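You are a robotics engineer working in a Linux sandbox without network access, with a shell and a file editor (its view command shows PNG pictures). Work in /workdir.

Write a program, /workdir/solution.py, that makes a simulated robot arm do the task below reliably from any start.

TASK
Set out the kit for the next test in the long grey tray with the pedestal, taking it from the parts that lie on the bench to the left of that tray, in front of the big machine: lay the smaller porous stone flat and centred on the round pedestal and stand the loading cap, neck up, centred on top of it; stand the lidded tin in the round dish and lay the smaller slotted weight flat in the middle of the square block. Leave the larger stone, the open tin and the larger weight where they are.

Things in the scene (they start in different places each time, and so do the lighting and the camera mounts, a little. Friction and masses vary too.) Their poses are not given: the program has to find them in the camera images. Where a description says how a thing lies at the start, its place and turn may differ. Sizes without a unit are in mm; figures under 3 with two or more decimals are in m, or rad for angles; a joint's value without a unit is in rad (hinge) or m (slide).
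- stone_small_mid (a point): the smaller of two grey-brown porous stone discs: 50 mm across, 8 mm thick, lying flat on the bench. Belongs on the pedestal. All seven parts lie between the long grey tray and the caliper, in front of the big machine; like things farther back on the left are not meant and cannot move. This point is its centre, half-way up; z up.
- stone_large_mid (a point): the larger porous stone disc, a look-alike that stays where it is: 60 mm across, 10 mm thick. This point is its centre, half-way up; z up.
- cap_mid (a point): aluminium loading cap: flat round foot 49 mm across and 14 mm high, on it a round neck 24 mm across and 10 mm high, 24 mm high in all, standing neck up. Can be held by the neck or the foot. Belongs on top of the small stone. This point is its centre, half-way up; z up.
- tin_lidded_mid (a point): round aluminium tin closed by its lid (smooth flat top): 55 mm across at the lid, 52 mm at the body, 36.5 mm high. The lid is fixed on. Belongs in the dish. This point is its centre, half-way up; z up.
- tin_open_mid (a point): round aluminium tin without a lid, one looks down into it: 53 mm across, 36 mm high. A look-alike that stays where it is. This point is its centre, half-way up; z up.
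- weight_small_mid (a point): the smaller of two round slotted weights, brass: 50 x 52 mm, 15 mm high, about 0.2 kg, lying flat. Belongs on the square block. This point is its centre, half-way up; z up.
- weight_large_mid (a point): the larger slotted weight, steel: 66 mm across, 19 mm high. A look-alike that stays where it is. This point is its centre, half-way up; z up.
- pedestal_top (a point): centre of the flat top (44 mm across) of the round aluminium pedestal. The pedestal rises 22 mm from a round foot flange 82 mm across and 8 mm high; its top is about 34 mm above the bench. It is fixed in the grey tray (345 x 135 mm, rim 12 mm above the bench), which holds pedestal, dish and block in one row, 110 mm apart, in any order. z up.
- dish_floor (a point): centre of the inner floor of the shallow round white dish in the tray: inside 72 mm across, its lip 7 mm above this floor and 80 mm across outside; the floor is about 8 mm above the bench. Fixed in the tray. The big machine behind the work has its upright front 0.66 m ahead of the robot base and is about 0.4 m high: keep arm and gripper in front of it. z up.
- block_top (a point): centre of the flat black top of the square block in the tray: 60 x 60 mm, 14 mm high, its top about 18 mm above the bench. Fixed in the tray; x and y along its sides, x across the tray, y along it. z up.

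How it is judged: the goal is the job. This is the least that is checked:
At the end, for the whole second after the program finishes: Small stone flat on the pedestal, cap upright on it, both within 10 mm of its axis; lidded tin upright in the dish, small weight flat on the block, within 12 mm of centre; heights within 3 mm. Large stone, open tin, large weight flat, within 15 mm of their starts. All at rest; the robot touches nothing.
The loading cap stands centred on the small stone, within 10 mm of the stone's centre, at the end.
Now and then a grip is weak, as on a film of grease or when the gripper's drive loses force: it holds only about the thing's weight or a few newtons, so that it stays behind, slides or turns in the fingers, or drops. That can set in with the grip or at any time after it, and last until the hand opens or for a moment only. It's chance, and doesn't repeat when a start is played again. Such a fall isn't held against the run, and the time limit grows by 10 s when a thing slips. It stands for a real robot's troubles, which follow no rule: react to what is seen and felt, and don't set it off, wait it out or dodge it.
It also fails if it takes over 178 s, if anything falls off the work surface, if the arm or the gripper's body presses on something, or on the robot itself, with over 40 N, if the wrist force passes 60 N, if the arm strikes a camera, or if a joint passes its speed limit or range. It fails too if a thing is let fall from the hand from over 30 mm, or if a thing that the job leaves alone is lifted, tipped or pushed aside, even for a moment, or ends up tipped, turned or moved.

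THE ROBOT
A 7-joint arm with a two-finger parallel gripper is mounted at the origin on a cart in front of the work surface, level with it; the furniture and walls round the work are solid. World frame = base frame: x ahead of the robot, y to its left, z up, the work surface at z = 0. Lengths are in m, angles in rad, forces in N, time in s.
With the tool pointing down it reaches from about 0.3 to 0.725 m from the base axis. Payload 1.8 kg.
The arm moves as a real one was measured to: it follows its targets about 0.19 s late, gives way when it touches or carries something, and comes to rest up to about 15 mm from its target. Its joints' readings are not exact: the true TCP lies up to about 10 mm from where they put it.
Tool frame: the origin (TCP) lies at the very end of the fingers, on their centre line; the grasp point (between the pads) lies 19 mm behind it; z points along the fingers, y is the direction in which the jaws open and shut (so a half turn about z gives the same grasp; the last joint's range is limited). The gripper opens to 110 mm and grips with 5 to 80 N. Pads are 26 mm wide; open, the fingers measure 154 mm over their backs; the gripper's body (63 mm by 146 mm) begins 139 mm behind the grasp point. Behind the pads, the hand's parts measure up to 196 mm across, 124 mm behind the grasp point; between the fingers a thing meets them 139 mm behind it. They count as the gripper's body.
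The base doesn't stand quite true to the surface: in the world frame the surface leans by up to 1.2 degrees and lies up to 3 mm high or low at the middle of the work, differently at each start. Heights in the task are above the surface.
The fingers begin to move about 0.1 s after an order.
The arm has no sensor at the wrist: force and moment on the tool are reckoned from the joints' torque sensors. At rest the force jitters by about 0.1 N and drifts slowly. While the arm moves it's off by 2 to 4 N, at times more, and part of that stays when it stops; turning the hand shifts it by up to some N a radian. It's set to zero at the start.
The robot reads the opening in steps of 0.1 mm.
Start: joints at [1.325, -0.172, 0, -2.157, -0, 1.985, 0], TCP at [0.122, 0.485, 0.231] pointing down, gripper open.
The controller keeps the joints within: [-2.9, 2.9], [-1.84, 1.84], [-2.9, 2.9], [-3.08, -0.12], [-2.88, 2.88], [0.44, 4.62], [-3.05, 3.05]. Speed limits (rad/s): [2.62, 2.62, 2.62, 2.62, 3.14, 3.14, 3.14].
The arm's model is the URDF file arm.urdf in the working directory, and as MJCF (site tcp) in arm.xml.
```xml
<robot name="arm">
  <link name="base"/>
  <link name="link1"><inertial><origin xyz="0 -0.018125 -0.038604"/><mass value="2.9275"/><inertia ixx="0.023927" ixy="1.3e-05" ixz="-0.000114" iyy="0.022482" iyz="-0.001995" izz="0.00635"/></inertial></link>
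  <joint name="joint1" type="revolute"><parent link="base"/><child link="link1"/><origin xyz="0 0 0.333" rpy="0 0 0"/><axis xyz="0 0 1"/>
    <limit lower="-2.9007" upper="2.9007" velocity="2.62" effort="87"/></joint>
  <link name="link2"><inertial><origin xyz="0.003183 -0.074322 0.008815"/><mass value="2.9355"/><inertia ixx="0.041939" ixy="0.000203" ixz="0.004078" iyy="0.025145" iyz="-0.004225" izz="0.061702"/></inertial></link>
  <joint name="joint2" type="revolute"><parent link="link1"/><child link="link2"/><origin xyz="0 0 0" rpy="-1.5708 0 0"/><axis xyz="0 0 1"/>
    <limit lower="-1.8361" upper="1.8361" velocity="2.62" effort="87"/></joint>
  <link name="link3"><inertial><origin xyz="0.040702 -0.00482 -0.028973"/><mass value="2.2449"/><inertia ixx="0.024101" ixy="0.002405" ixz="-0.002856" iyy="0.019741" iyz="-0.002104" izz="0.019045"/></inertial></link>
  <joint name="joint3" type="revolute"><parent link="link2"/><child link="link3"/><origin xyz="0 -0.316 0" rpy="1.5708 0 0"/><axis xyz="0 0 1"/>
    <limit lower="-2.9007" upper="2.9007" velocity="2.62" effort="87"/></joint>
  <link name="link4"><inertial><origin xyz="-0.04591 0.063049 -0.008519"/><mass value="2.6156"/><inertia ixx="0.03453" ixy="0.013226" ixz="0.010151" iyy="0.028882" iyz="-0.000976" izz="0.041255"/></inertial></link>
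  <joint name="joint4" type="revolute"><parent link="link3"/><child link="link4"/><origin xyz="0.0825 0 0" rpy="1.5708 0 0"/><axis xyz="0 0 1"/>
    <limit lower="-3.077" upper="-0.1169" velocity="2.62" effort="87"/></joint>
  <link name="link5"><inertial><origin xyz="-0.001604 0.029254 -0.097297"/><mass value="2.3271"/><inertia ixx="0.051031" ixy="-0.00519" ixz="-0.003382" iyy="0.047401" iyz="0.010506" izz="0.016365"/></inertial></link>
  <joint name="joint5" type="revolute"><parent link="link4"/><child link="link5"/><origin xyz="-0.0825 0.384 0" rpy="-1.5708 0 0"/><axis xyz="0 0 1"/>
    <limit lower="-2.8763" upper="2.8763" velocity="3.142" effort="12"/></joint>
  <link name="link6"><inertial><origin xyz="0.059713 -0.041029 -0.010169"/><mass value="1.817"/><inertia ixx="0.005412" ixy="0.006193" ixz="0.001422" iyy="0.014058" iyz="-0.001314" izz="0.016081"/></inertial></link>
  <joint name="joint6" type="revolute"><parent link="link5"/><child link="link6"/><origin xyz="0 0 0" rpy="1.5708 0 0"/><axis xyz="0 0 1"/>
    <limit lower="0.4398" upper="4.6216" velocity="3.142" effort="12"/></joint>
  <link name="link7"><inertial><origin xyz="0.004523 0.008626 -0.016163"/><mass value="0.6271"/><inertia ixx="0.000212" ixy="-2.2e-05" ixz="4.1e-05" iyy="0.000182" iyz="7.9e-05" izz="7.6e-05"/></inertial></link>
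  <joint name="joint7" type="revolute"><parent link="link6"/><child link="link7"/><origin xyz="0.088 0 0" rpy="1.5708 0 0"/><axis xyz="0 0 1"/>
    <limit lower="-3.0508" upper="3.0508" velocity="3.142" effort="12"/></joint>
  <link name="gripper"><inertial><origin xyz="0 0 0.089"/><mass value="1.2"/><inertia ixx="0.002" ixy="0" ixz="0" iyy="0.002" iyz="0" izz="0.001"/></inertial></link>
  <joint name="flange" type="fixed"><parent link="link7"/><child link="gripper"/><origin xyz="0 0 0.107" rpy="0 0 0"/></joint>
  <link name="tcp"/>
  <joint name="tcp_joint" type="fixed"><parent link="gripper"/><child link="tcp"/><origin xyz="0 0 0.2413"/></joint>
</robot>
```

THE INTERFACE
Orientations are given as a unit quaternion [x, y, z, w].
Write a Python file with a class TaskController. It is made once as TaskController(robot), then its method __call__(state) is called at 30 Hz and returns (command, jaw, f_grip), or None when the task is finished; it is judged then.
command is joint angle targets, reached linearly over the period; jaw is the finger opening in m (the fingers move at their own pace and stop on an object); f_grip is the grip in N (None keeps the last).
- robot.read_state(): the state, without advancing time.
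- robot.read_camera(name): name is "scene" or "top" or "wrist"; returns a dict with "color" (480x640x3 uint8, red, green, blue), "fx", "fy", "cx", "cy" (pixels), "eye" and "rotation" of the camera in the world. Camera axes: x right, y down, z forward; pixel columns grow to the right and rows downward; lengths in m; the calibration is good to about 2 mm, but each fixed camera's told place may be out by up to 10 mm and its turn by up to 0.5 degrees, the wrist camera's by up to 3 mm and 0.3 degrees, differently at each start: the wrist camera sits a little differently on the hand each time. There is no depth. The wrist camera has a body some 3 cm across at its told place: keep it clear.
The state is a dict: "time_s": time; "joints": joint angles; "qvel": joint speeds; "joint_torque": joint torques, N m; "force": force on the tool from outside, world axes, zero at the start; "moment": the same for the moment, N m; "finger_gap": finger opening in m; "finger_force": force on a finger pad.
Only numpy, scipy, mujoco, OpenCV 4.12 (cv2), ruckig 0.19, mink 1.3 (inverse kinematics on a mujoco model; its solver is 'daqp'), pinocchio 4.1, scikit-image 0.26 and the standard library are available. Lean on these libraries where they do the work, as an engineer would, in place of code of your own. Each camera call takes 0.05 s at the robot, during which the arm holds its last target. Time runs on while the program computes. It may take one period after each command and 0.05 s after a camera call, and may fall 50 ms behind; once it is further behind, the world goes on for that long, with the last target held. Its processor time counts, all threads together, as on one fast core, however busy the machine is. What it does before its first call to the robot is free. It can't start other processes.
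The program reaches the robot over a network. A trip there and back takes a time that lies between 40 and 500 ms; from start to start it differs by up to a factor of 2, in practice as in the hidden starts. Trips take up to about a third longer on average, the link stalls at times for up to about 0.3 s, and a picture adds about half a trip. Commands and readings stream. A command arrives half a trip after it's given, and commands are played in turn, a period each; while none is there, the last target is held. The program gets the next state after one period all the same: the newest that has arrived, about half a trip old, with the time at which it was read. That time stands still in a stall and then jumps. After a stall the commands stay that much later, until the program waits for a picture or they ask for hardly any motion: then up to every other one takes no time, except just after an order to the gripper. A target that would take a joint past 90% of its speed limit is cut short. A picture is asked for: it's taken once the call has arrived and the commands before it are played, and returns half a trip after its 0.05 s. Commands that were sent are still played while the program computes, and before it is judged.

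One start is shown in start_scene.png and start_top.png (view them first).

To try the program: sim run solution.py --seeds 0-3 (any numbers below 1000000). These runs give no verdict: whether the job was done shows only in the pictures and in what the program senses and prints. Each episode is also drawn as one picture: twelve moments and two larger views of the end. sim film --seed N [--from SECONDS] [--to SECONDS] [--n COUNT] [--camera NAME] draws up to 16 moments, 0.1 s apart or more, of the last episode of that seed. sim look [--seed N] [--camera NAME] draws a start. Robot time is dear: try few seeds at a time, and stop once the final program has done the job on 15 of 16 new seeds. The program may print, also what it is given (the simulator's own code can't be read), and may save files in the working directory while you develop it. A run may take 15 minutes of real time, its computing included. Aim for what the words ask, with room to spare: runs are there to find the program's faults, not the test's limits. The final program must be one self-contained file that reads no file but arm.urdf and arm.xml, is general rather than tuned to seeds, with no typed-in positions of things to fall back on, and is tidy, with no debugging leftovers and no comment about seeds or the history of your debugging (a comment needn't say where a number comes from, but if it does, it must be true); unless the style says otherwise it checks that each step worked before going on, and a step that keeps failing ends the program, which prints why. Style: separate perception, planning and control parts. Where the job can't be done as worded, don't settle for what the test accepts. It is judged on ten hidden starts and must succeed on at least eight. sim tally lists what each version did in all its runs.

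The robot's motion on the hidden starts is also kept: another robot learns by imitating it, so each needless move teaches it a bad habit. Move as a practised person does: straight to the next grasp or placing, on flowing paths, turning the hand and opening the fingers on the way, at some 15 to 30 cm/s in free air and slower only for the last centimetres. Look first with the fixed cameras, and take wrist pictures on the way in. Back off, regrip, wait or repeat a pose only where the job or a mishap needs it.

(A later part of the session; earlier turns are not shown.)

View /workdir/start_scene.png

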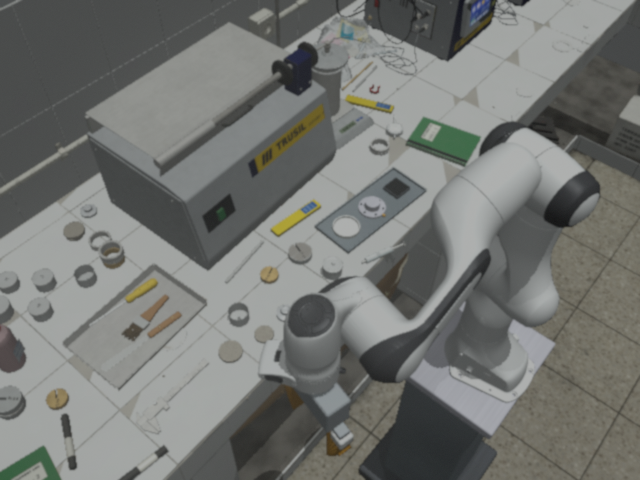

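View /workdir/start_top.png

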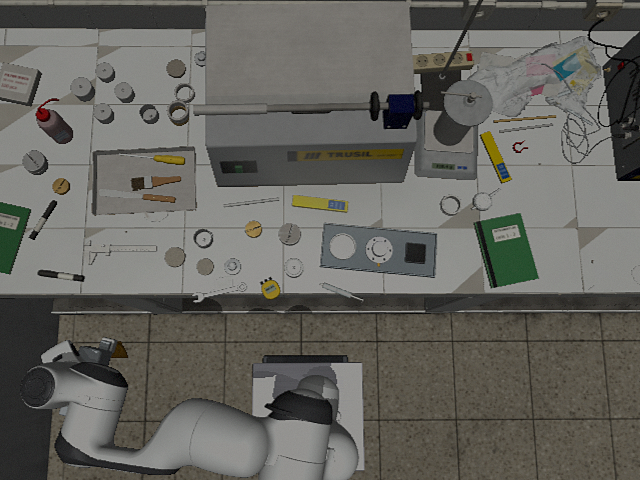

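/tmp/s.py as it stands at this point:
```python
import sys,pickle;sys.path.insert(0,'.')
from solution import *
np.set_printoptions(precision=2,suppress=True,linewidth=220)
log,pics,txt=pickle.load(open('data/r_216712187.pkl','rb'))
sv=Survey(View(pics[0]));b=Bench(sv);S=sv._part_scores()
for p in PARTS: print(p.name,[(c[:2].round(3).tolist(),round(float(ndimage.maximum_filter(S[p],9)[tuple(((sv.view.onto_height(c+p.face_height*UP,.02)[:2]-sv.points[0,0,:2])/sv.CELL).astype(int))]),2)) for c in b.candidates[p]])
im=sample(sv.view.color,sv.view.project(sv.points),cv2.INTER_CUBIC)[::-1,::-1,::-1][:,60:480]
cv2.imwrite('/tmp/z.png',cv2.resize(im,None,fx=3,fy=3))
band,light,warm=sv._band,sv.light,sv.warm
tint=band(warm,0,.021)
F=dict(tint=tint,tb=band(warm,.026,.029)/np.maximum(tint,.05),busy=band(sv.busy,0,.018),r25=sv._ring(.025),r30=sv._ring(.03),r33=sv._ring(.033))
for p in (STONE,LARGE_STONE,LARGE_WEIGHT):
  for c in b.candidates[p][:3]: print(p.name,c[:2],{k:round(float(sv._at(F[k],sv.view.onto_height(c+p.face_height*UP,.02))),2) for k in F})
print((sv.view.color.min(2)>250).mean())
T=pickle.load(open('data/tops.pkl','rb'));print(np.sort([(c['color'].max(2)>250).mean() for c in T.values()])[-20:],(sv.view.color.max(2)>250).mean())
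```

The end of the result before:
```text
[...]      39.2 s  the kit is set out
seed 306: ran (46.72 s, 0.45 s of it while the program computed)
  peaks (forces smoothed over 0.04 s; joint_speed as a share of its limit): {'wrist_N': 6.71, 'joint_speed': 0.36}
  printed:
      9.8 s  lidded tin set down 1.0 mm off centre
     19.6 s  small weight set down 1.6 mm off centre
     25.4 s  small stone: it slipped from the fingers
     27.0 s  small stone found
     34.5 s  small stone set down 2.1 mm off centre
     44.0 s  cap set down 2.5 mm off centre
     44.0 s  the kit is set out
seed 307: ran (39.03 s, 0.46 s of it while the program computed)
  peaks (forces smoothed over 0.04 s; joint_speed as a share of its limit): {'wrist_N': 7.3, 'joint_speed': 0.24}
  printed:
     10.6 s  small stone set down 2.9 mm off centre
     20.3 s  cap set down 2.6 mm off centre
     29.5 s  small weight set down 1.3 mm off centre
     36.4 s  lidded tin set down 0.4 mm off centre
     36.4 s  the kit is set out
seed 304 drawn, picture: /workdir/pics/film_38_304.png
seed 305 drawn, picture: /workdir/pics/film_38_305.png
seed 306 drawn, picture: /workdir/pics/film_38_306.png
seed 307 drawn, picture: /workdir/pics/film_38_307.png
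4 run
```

```bash
cd /workdir && sim run solution.py --seeds 308-311; cat > dev/ends.py <<'E'
import sys,glob,cv2,numpy as np,os
T=[]
for s in sys.argv[1:]:
    f=max(glob.glob('pics/film_*_%s.png'%s),key=os.path.getmtime);im=cv2.imread(f)[675:]
    t=np.hstack([im[60:400,110:490],cv2.resize(im[150:310,690:1130],(550,200))[:, :550].repeat(1,0).tolist() and cv2.copyMakeBorder(cv2.resize(im[140:310,700:1130],(580,230),interpolation=cv2.INTER_CUBIC),55,55,0,0,cv2.BORDER_CONSTANT)]);cv2.putText(t,s,(390,30),0,.9,(0,255,255),2);T.append(t)
cv2.imwrite('/tmp/z.png',np.vstack([np.hstack(T[i:i+2]) for i in range(0,len(T),2)]))
E
python dev/ends.py 304 305 306 307 308 309 310 311
```

View /tmp/z.png

```text
seed 308: ran (49.79 s, 0.42 s of it while the program computed)
  peaks (forces smoothed over 0.04 s; joint_speed as a share of its limit): {'wrist_N': 4.85, 'joint_speed': 0.39}
  printed:
      9.8 s  small weight set down 0.8 mm off centre
     20.5 s  lidded tin set down 0.9 mm off centre
     26.6 s  small stone: it slipped from the fingers
     28.4 s  small stone found
     36.4 s  small stone set down 0.7 mm off centre
     47.1 s  cap set down 2.3 mm off centre
     47.1 s  the kit is set out
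seed 309: ran (45.65 s, 0.43 s of it while the program computed)
  peaks (forces smoothed over 0.04 s; joint_speed as a share of its limit): {'wrist_N': 5.26, 'joint_speed': 0.4}
  printed:
     10.3 s  small stone set down 1.0 mm off centre
     21.2 s  cap set down 1.5 mm off centre
     31.7 s  lidded tin set down 0.7 mm off centre
     35.8 s  small weight: it slipped from the fingers
     37.3 s  small weight found
     43.1 s  small weight set down 1.3 mm off centre
     43.1 s  the kit is set out
seed 310: ran (41.18 s, 0.43 s of it while the program computed)
  peaks (forces smoothed over 0.04 s; joint_speed as a share of its limit): {'wrist_N': 6.91, 'joint_speed': 0.42}
  printed:
     11.0 s  small stone set down 0.8 mm off centre
     22.7 s  cap set down 2.2 mm off centre
     31.6 s  small weight set down 1.3 mm off centre
     38.5 s  lidded tin set down 0.5 mm off centre
     38.5 s  the kit is set out
seed 311: ran (41.99 s, 0.43 s of it while the program computed)
  peaks (forces smoothed over 0.04 s; joint_speed as a share of its limit): {'wrist_N': 8.1, 'joint_speed': 0.27}
  printed:
      9.5 s  small weight set down 1.4 mm off centre
     20.1 s  lidded tin set down 0.5 mm off centre
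     29.5 s  small stone set down 3.4 mm off centre
     39.3 s  cap set down 3.5 mm off centre
     39.3 s  the kit is set out
seed 308 drawn, picture: /workdir/pics/film_42_308.png
seed 309 drawn, picture: /workdir/pics/film_42_309.png
seed 310 drawn, picture: /workdir/pics/film_42_310.png
seed 311 drawn, picture: /workdir/pics/film_42_311.png
4 run
```

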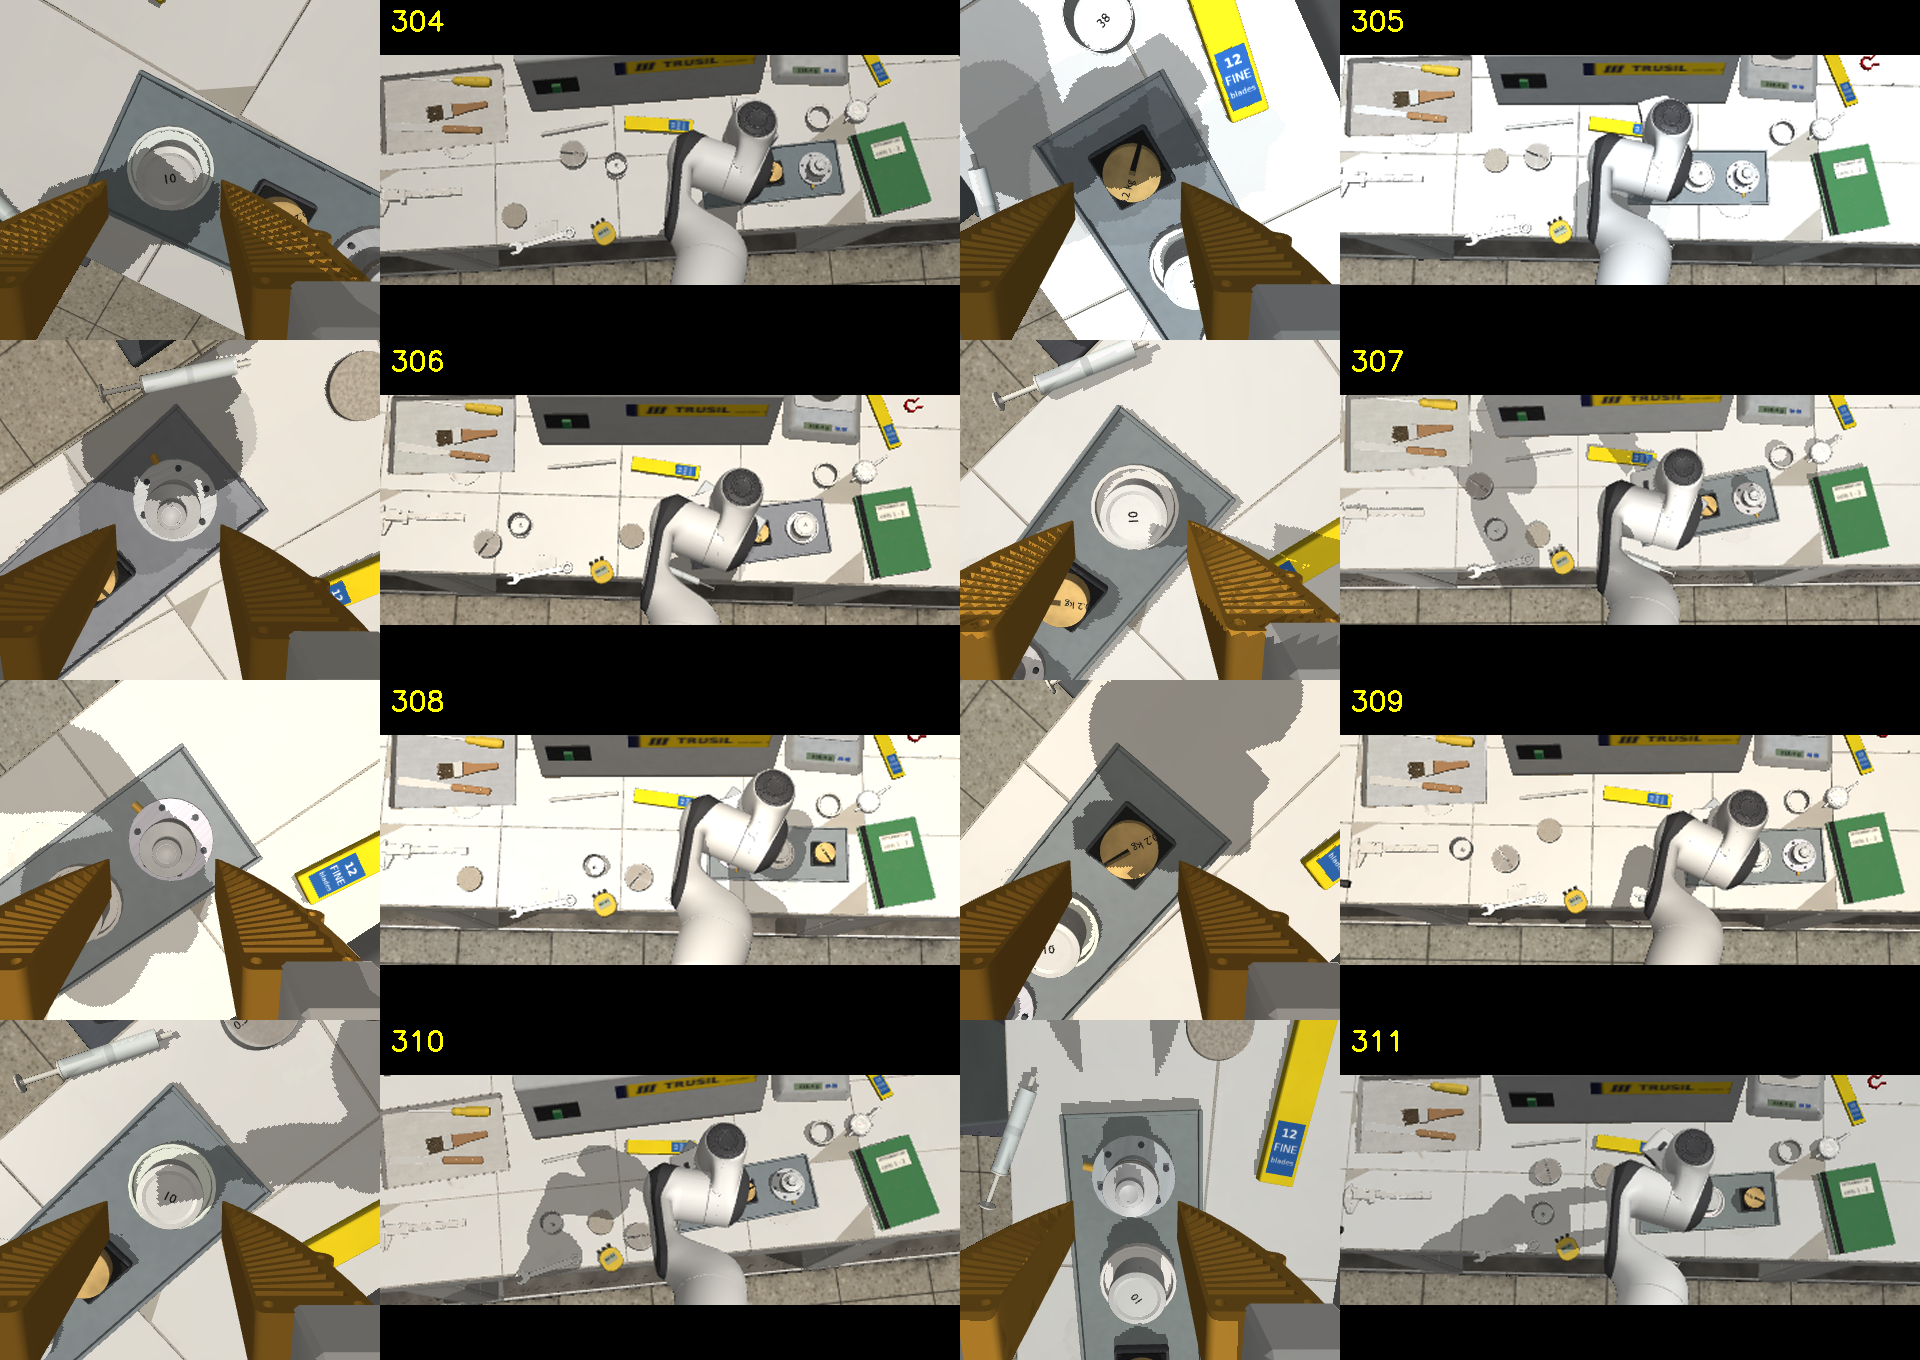

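```bash
cd /workdir && a=$(sim film --seed 306 --from 24.2 --to 27 --n 12 --camera wrist | awk '{print $2}'); b=$(sim film --seed 308 --from 25.4 --to 28.2 --n 12 --camera wrist| awk '{print $2}'); python -c "
import cv2,numpy as np
A=[cv2.imread(f) for f in ('$a','$b')];cv2.imwrite('/tmp/z.png',np.hstack(A))"; sim tally | tail -3
```

View /tmp/z.png

```text
version 11, solution.py: 4 runs, on seeds 300-303; peak wrist force 8 N, highest fall 0 mm, largest shift of a thing to be left alone 0 mm
version 12, dev/logged.py: 2 runs, on seeds 301-302; peak wrist force 5 N, highest fall 0 mm, largest shift of a thing to be left alone 0 mm
version 13, solution.py as it stands: 8 runs, on seeds 304-311; peak wrist force 9 N, highest fall 0 mm, largest shift of a thing to be left alone 0 mm
```

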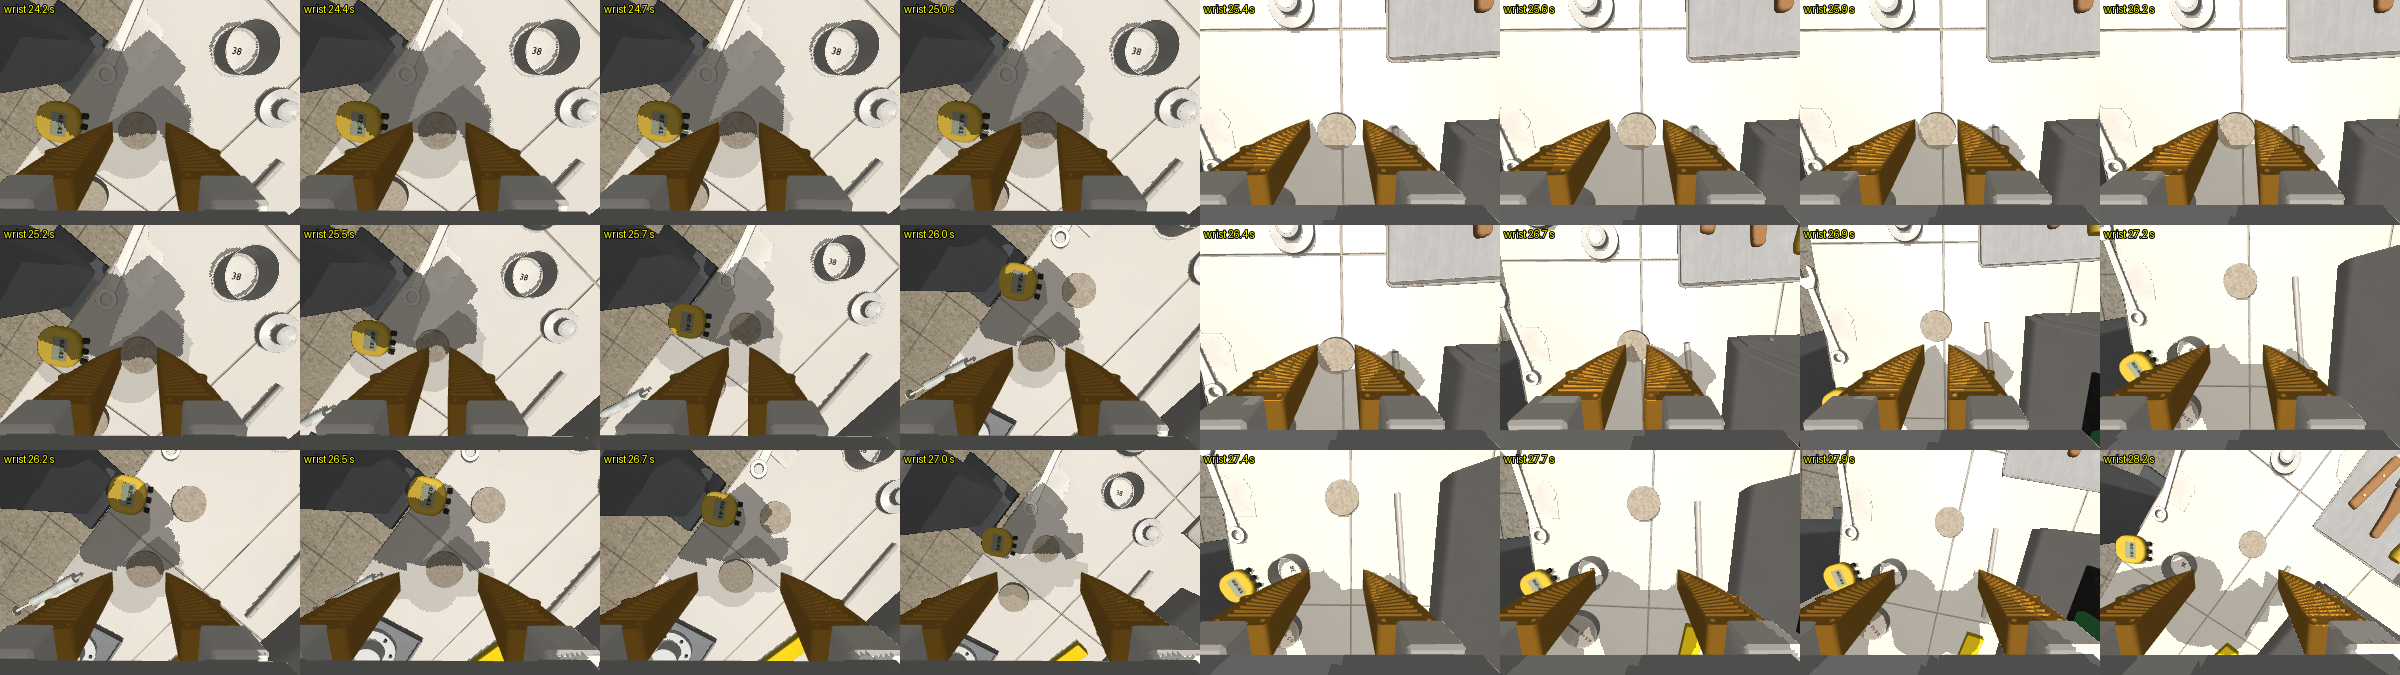

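```bash
cd /workdir && sim run solution.py --seeds 312-315
```

```text
seed 312: ran (40.68 s, 0.42 s of it while the program computed)
  peaks (forces smoothed over 0.04 s; joint_speed as a share of its limit): {'wrist_N': 5.99, 'joint_speed': 0.45}
  printed:
     12.2 s  small stone set down 1.3 mm off centre
     22.6 s  cap set down 3.6 mm off centre
     30.4 s  lidded tin set down 0.5 mm off centre
     38.1 s  small weight set down 0.8 mm off centre
     38.1 s  the kit is set out
seed 313: ran (38.31 s, 0.44 s of it while the program computed)
  peaks (forces smoothed over 0.04 s; joint_speed as a share of its limit): {'wrist_N': 6.44, 'joint_speed': 0.27}
  printed:
      9.1 s  small weight set down 0.9 mm off centre
     16.5 s  lidded tin set down 0.2 mm off centre
     25.6 s  small stone set down 0.9 mm off centre
     35.9 s  cap set down 0.6 mm off centre
     35.9 s  the kit is set out
seed 314: ran (46.19 s, 0.45 s of it while the program computed)
  peaks (forces smoothed over 0.04 s; joint_speed as a share of its limit): {'wrist_N': 4.33, 'joint_speed': 0.45}
  printed:
     11.0 s  lidded tin set down 1.5 mm off centre
     19.4 s  small stone set down 0.5 mm off centre
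     25.8 s  cap: it slipped from the fingers
     27.1 s  cap found
     35.4 s  cap set down 1.8 mm off centre
     43.6 s  small weight set down 0.8 mm off centre
     43.6 s  the kit is set out
seed 315: ran (39.21 s, 0.46 s of it while the program computed)
  peaks (forces smoothed over 0.04 s; joint_speed as a share of its limit): {'wrist_N': 7.62, 'joint_speed': 0.24}
  printed:
      9.6 s  small weight set down 1.1 mm off centre
     18.7 s  small stone set down 0.7 mm off centre
     30.1 s  cap set down 0.9 mm off centre
     36.6 s  lidded tin set down 0.7 mm off centre
     36.6 s  the kit is set out
seed 312 drawn, picture: /workdir/pics/film_46_312.png
seed 313 drawn, picture: /workdir/pics/film_46_313.png
seed 314 drawn, picture: /workdir/pics/film_46_314.png
seed 315 drawn, picture: /workdir/pics/film_46_315.png
4 run
```

```bash
cd /workdir && sim run solution.py --seeds 316-319; python dev/ends.py 312 313 314 315 316 317 318 319; sim tally | tail -2
```

View /tmp/z.png

```text
seed 316: ran (40.41 s, 0.41 s of it while the program computed)
  peaks (forces smoothed over 0.04 s; joint_speed as a share of its limit): {'wrist_N': 4.47, 'joint_speed': 0.31}
  printed:
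      9.8 s  small stone set down 1.2 mm off centre
     18.8 s  cap set down 2.7 mm off centre
     29.0 s  small weight set down 1.9 mm off centre
     37.8 s  lidded tin set down 0.7 mm off centre
     37.8 s  the kit is set out
seed 317: ran (44.63 s, 0.46 s of it while the program computed)
  peaks (forces smoothed over 0.04 s; joint_speed as a share of its limit): {'wrist_N': 6.8, 'joint_speed': 0.45}
  printed:
     12.0 s  lidded tin set down 1.4 mm off centre
     22.0 s  small stone set down 0.9 mm off centre
     29.5 s  cap hangs low or askew: letting it settle in a light grip
     31.5 s  cap set down 3.7 mm off centre
     41.9 s  small weight set down 1.6 mm off centre
     41.9 s  the kit is set out
seed 318: ran (47.66 s, 0.57 s of it while the program computed)
  peaks (forces smoothed over 0.04 s; joint_speed as a share of its limit): {'wrist_N': 6.95, 'joint_speed': 0.45}
  printed:
     12.7 s  small stone set down 1.4 mm off centre
     23.8 s  cap set down 4.7 mm off centre
     26.6 s  small weight: not seen where it was expected
     28.1 s  small weight found
     34.8 s  small weight set down 1.0 mm off centre
     44.9 s  lidded tin set down 0.8 mm off centre
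     44.9 s  the kit is set out
seed 319: ran (45.9 s, 0.41 s of it while the program computed)
  peaks (forces smoothed over 0.04 s; joint_speed as a share of its limit): {'wrist_N': 6.44, 'joint_speed': 0.27}
  printed:
      5.6 s  small stone: it slipped from the fingers
      7.2 s  small stone found
     16.1 s  small stone set down 1.4 mm off centre
     27.5 s  cap set down 3.3 mm off centre
     36.4 s  small weight set down 1.3 mm off centre
     43.2 s  lidded tin set down 0.4 mm off centre
     43.2 s  the kit is set out
seed 316 drawn, picture: /workdir/pics/film_50_316.png
seed 317 drawn, picture: /workdir/pics/film_50_317.png
seed 318 drawn, picture: /workdir/pics/film_50_318.png
seed 319 drawn, picture: /workdir/pics/film_50_319.png
4 run
version 12, dev/logged.py: 2 runs, on seeds 301-302; peak wrist force 5 N, highest fall 0 mm, largest shift of a thing to be left alone 0 mm
version 13, solution.py as it stands: 16 runs, on seeds 304-319; peak wrist force 9 N, highest fall 0 mm, largest shift of a thing to be left alone 0 mm
```

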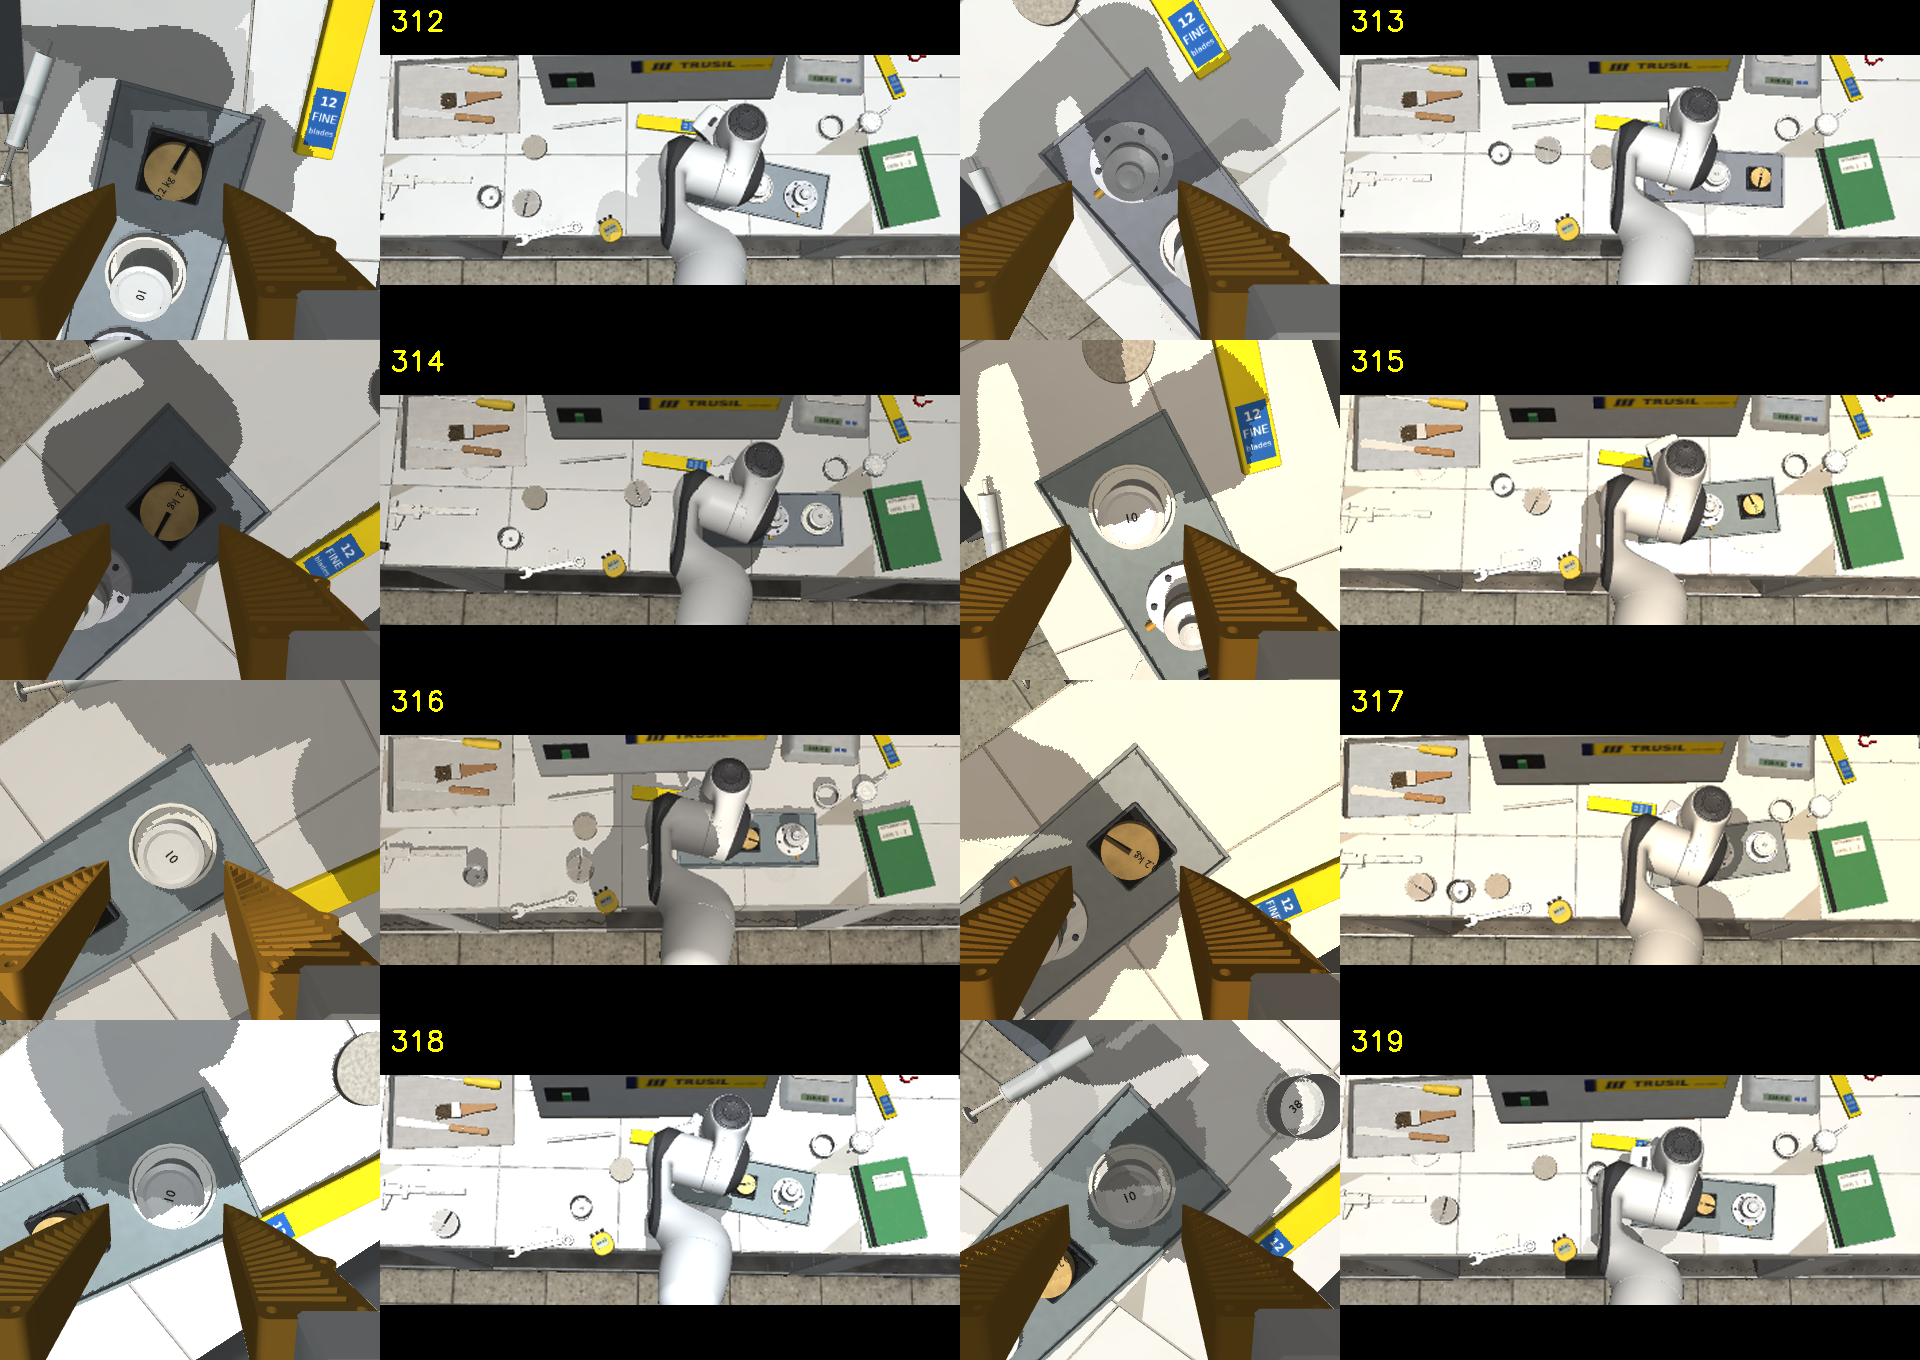

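```bash
cd /workdir && a=$(sim film --seed 317 --from 28 --to 33.5 --n 8 --camera wrist | awk '{print $2}'); b=$(sim film --seed 318 --from 26.4 --to 30 --n 8 --camera wrist| awk '{print $2}'); python -c "
import cv2,numpy as np
A=[cv2.imread(f) for f in ('$a','$b')];cv2.imwrite('/tmp/z.png',np.hstack(A))"; grep -nE "seed|dbg|debug|open\(|pickle" solution.py; sim tally | tail -1
```

View /tmp/z.png

```text
version 13, solution.py as it stands: 16 runs, on seeds 304-319; peak wrist force 9 N, highest fall 0 mm, largest shift of a thing to be left alone 0 mm
```

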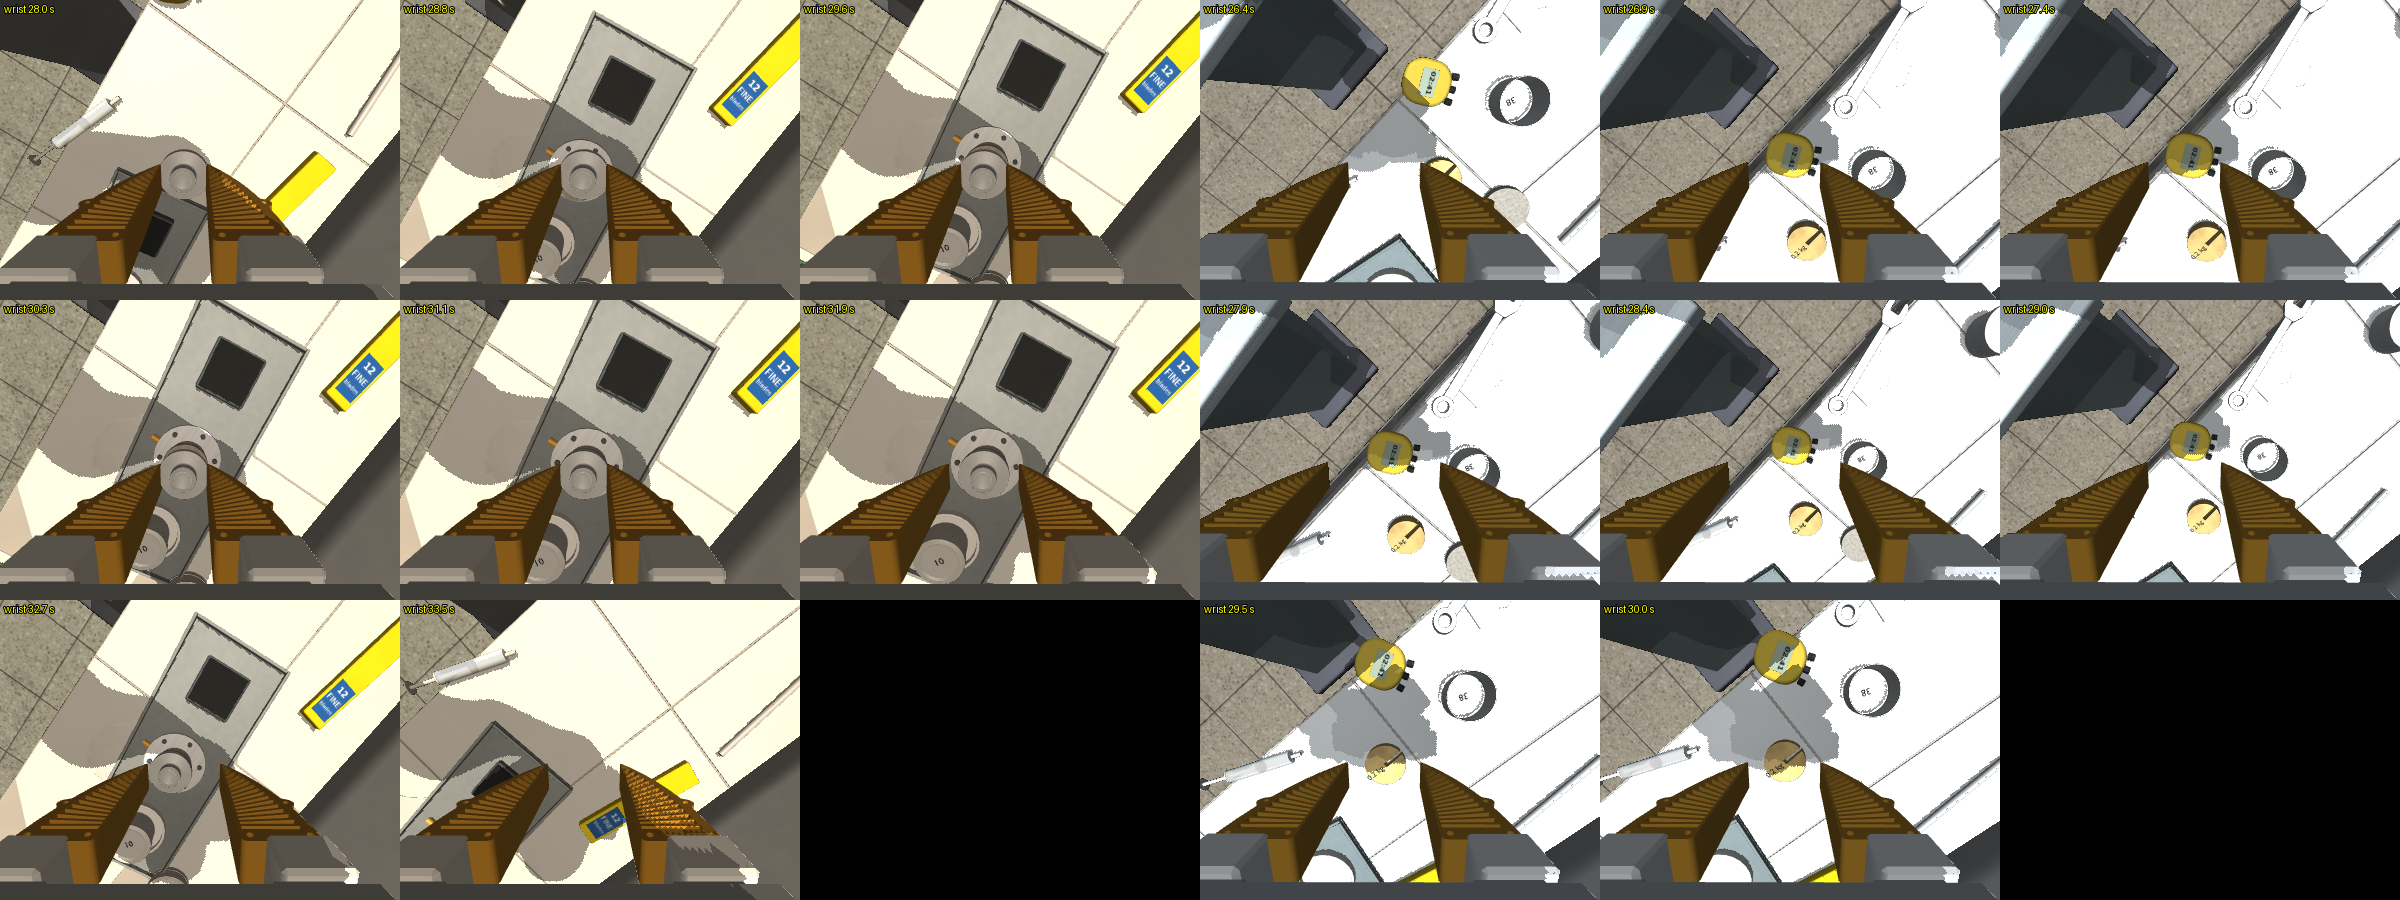

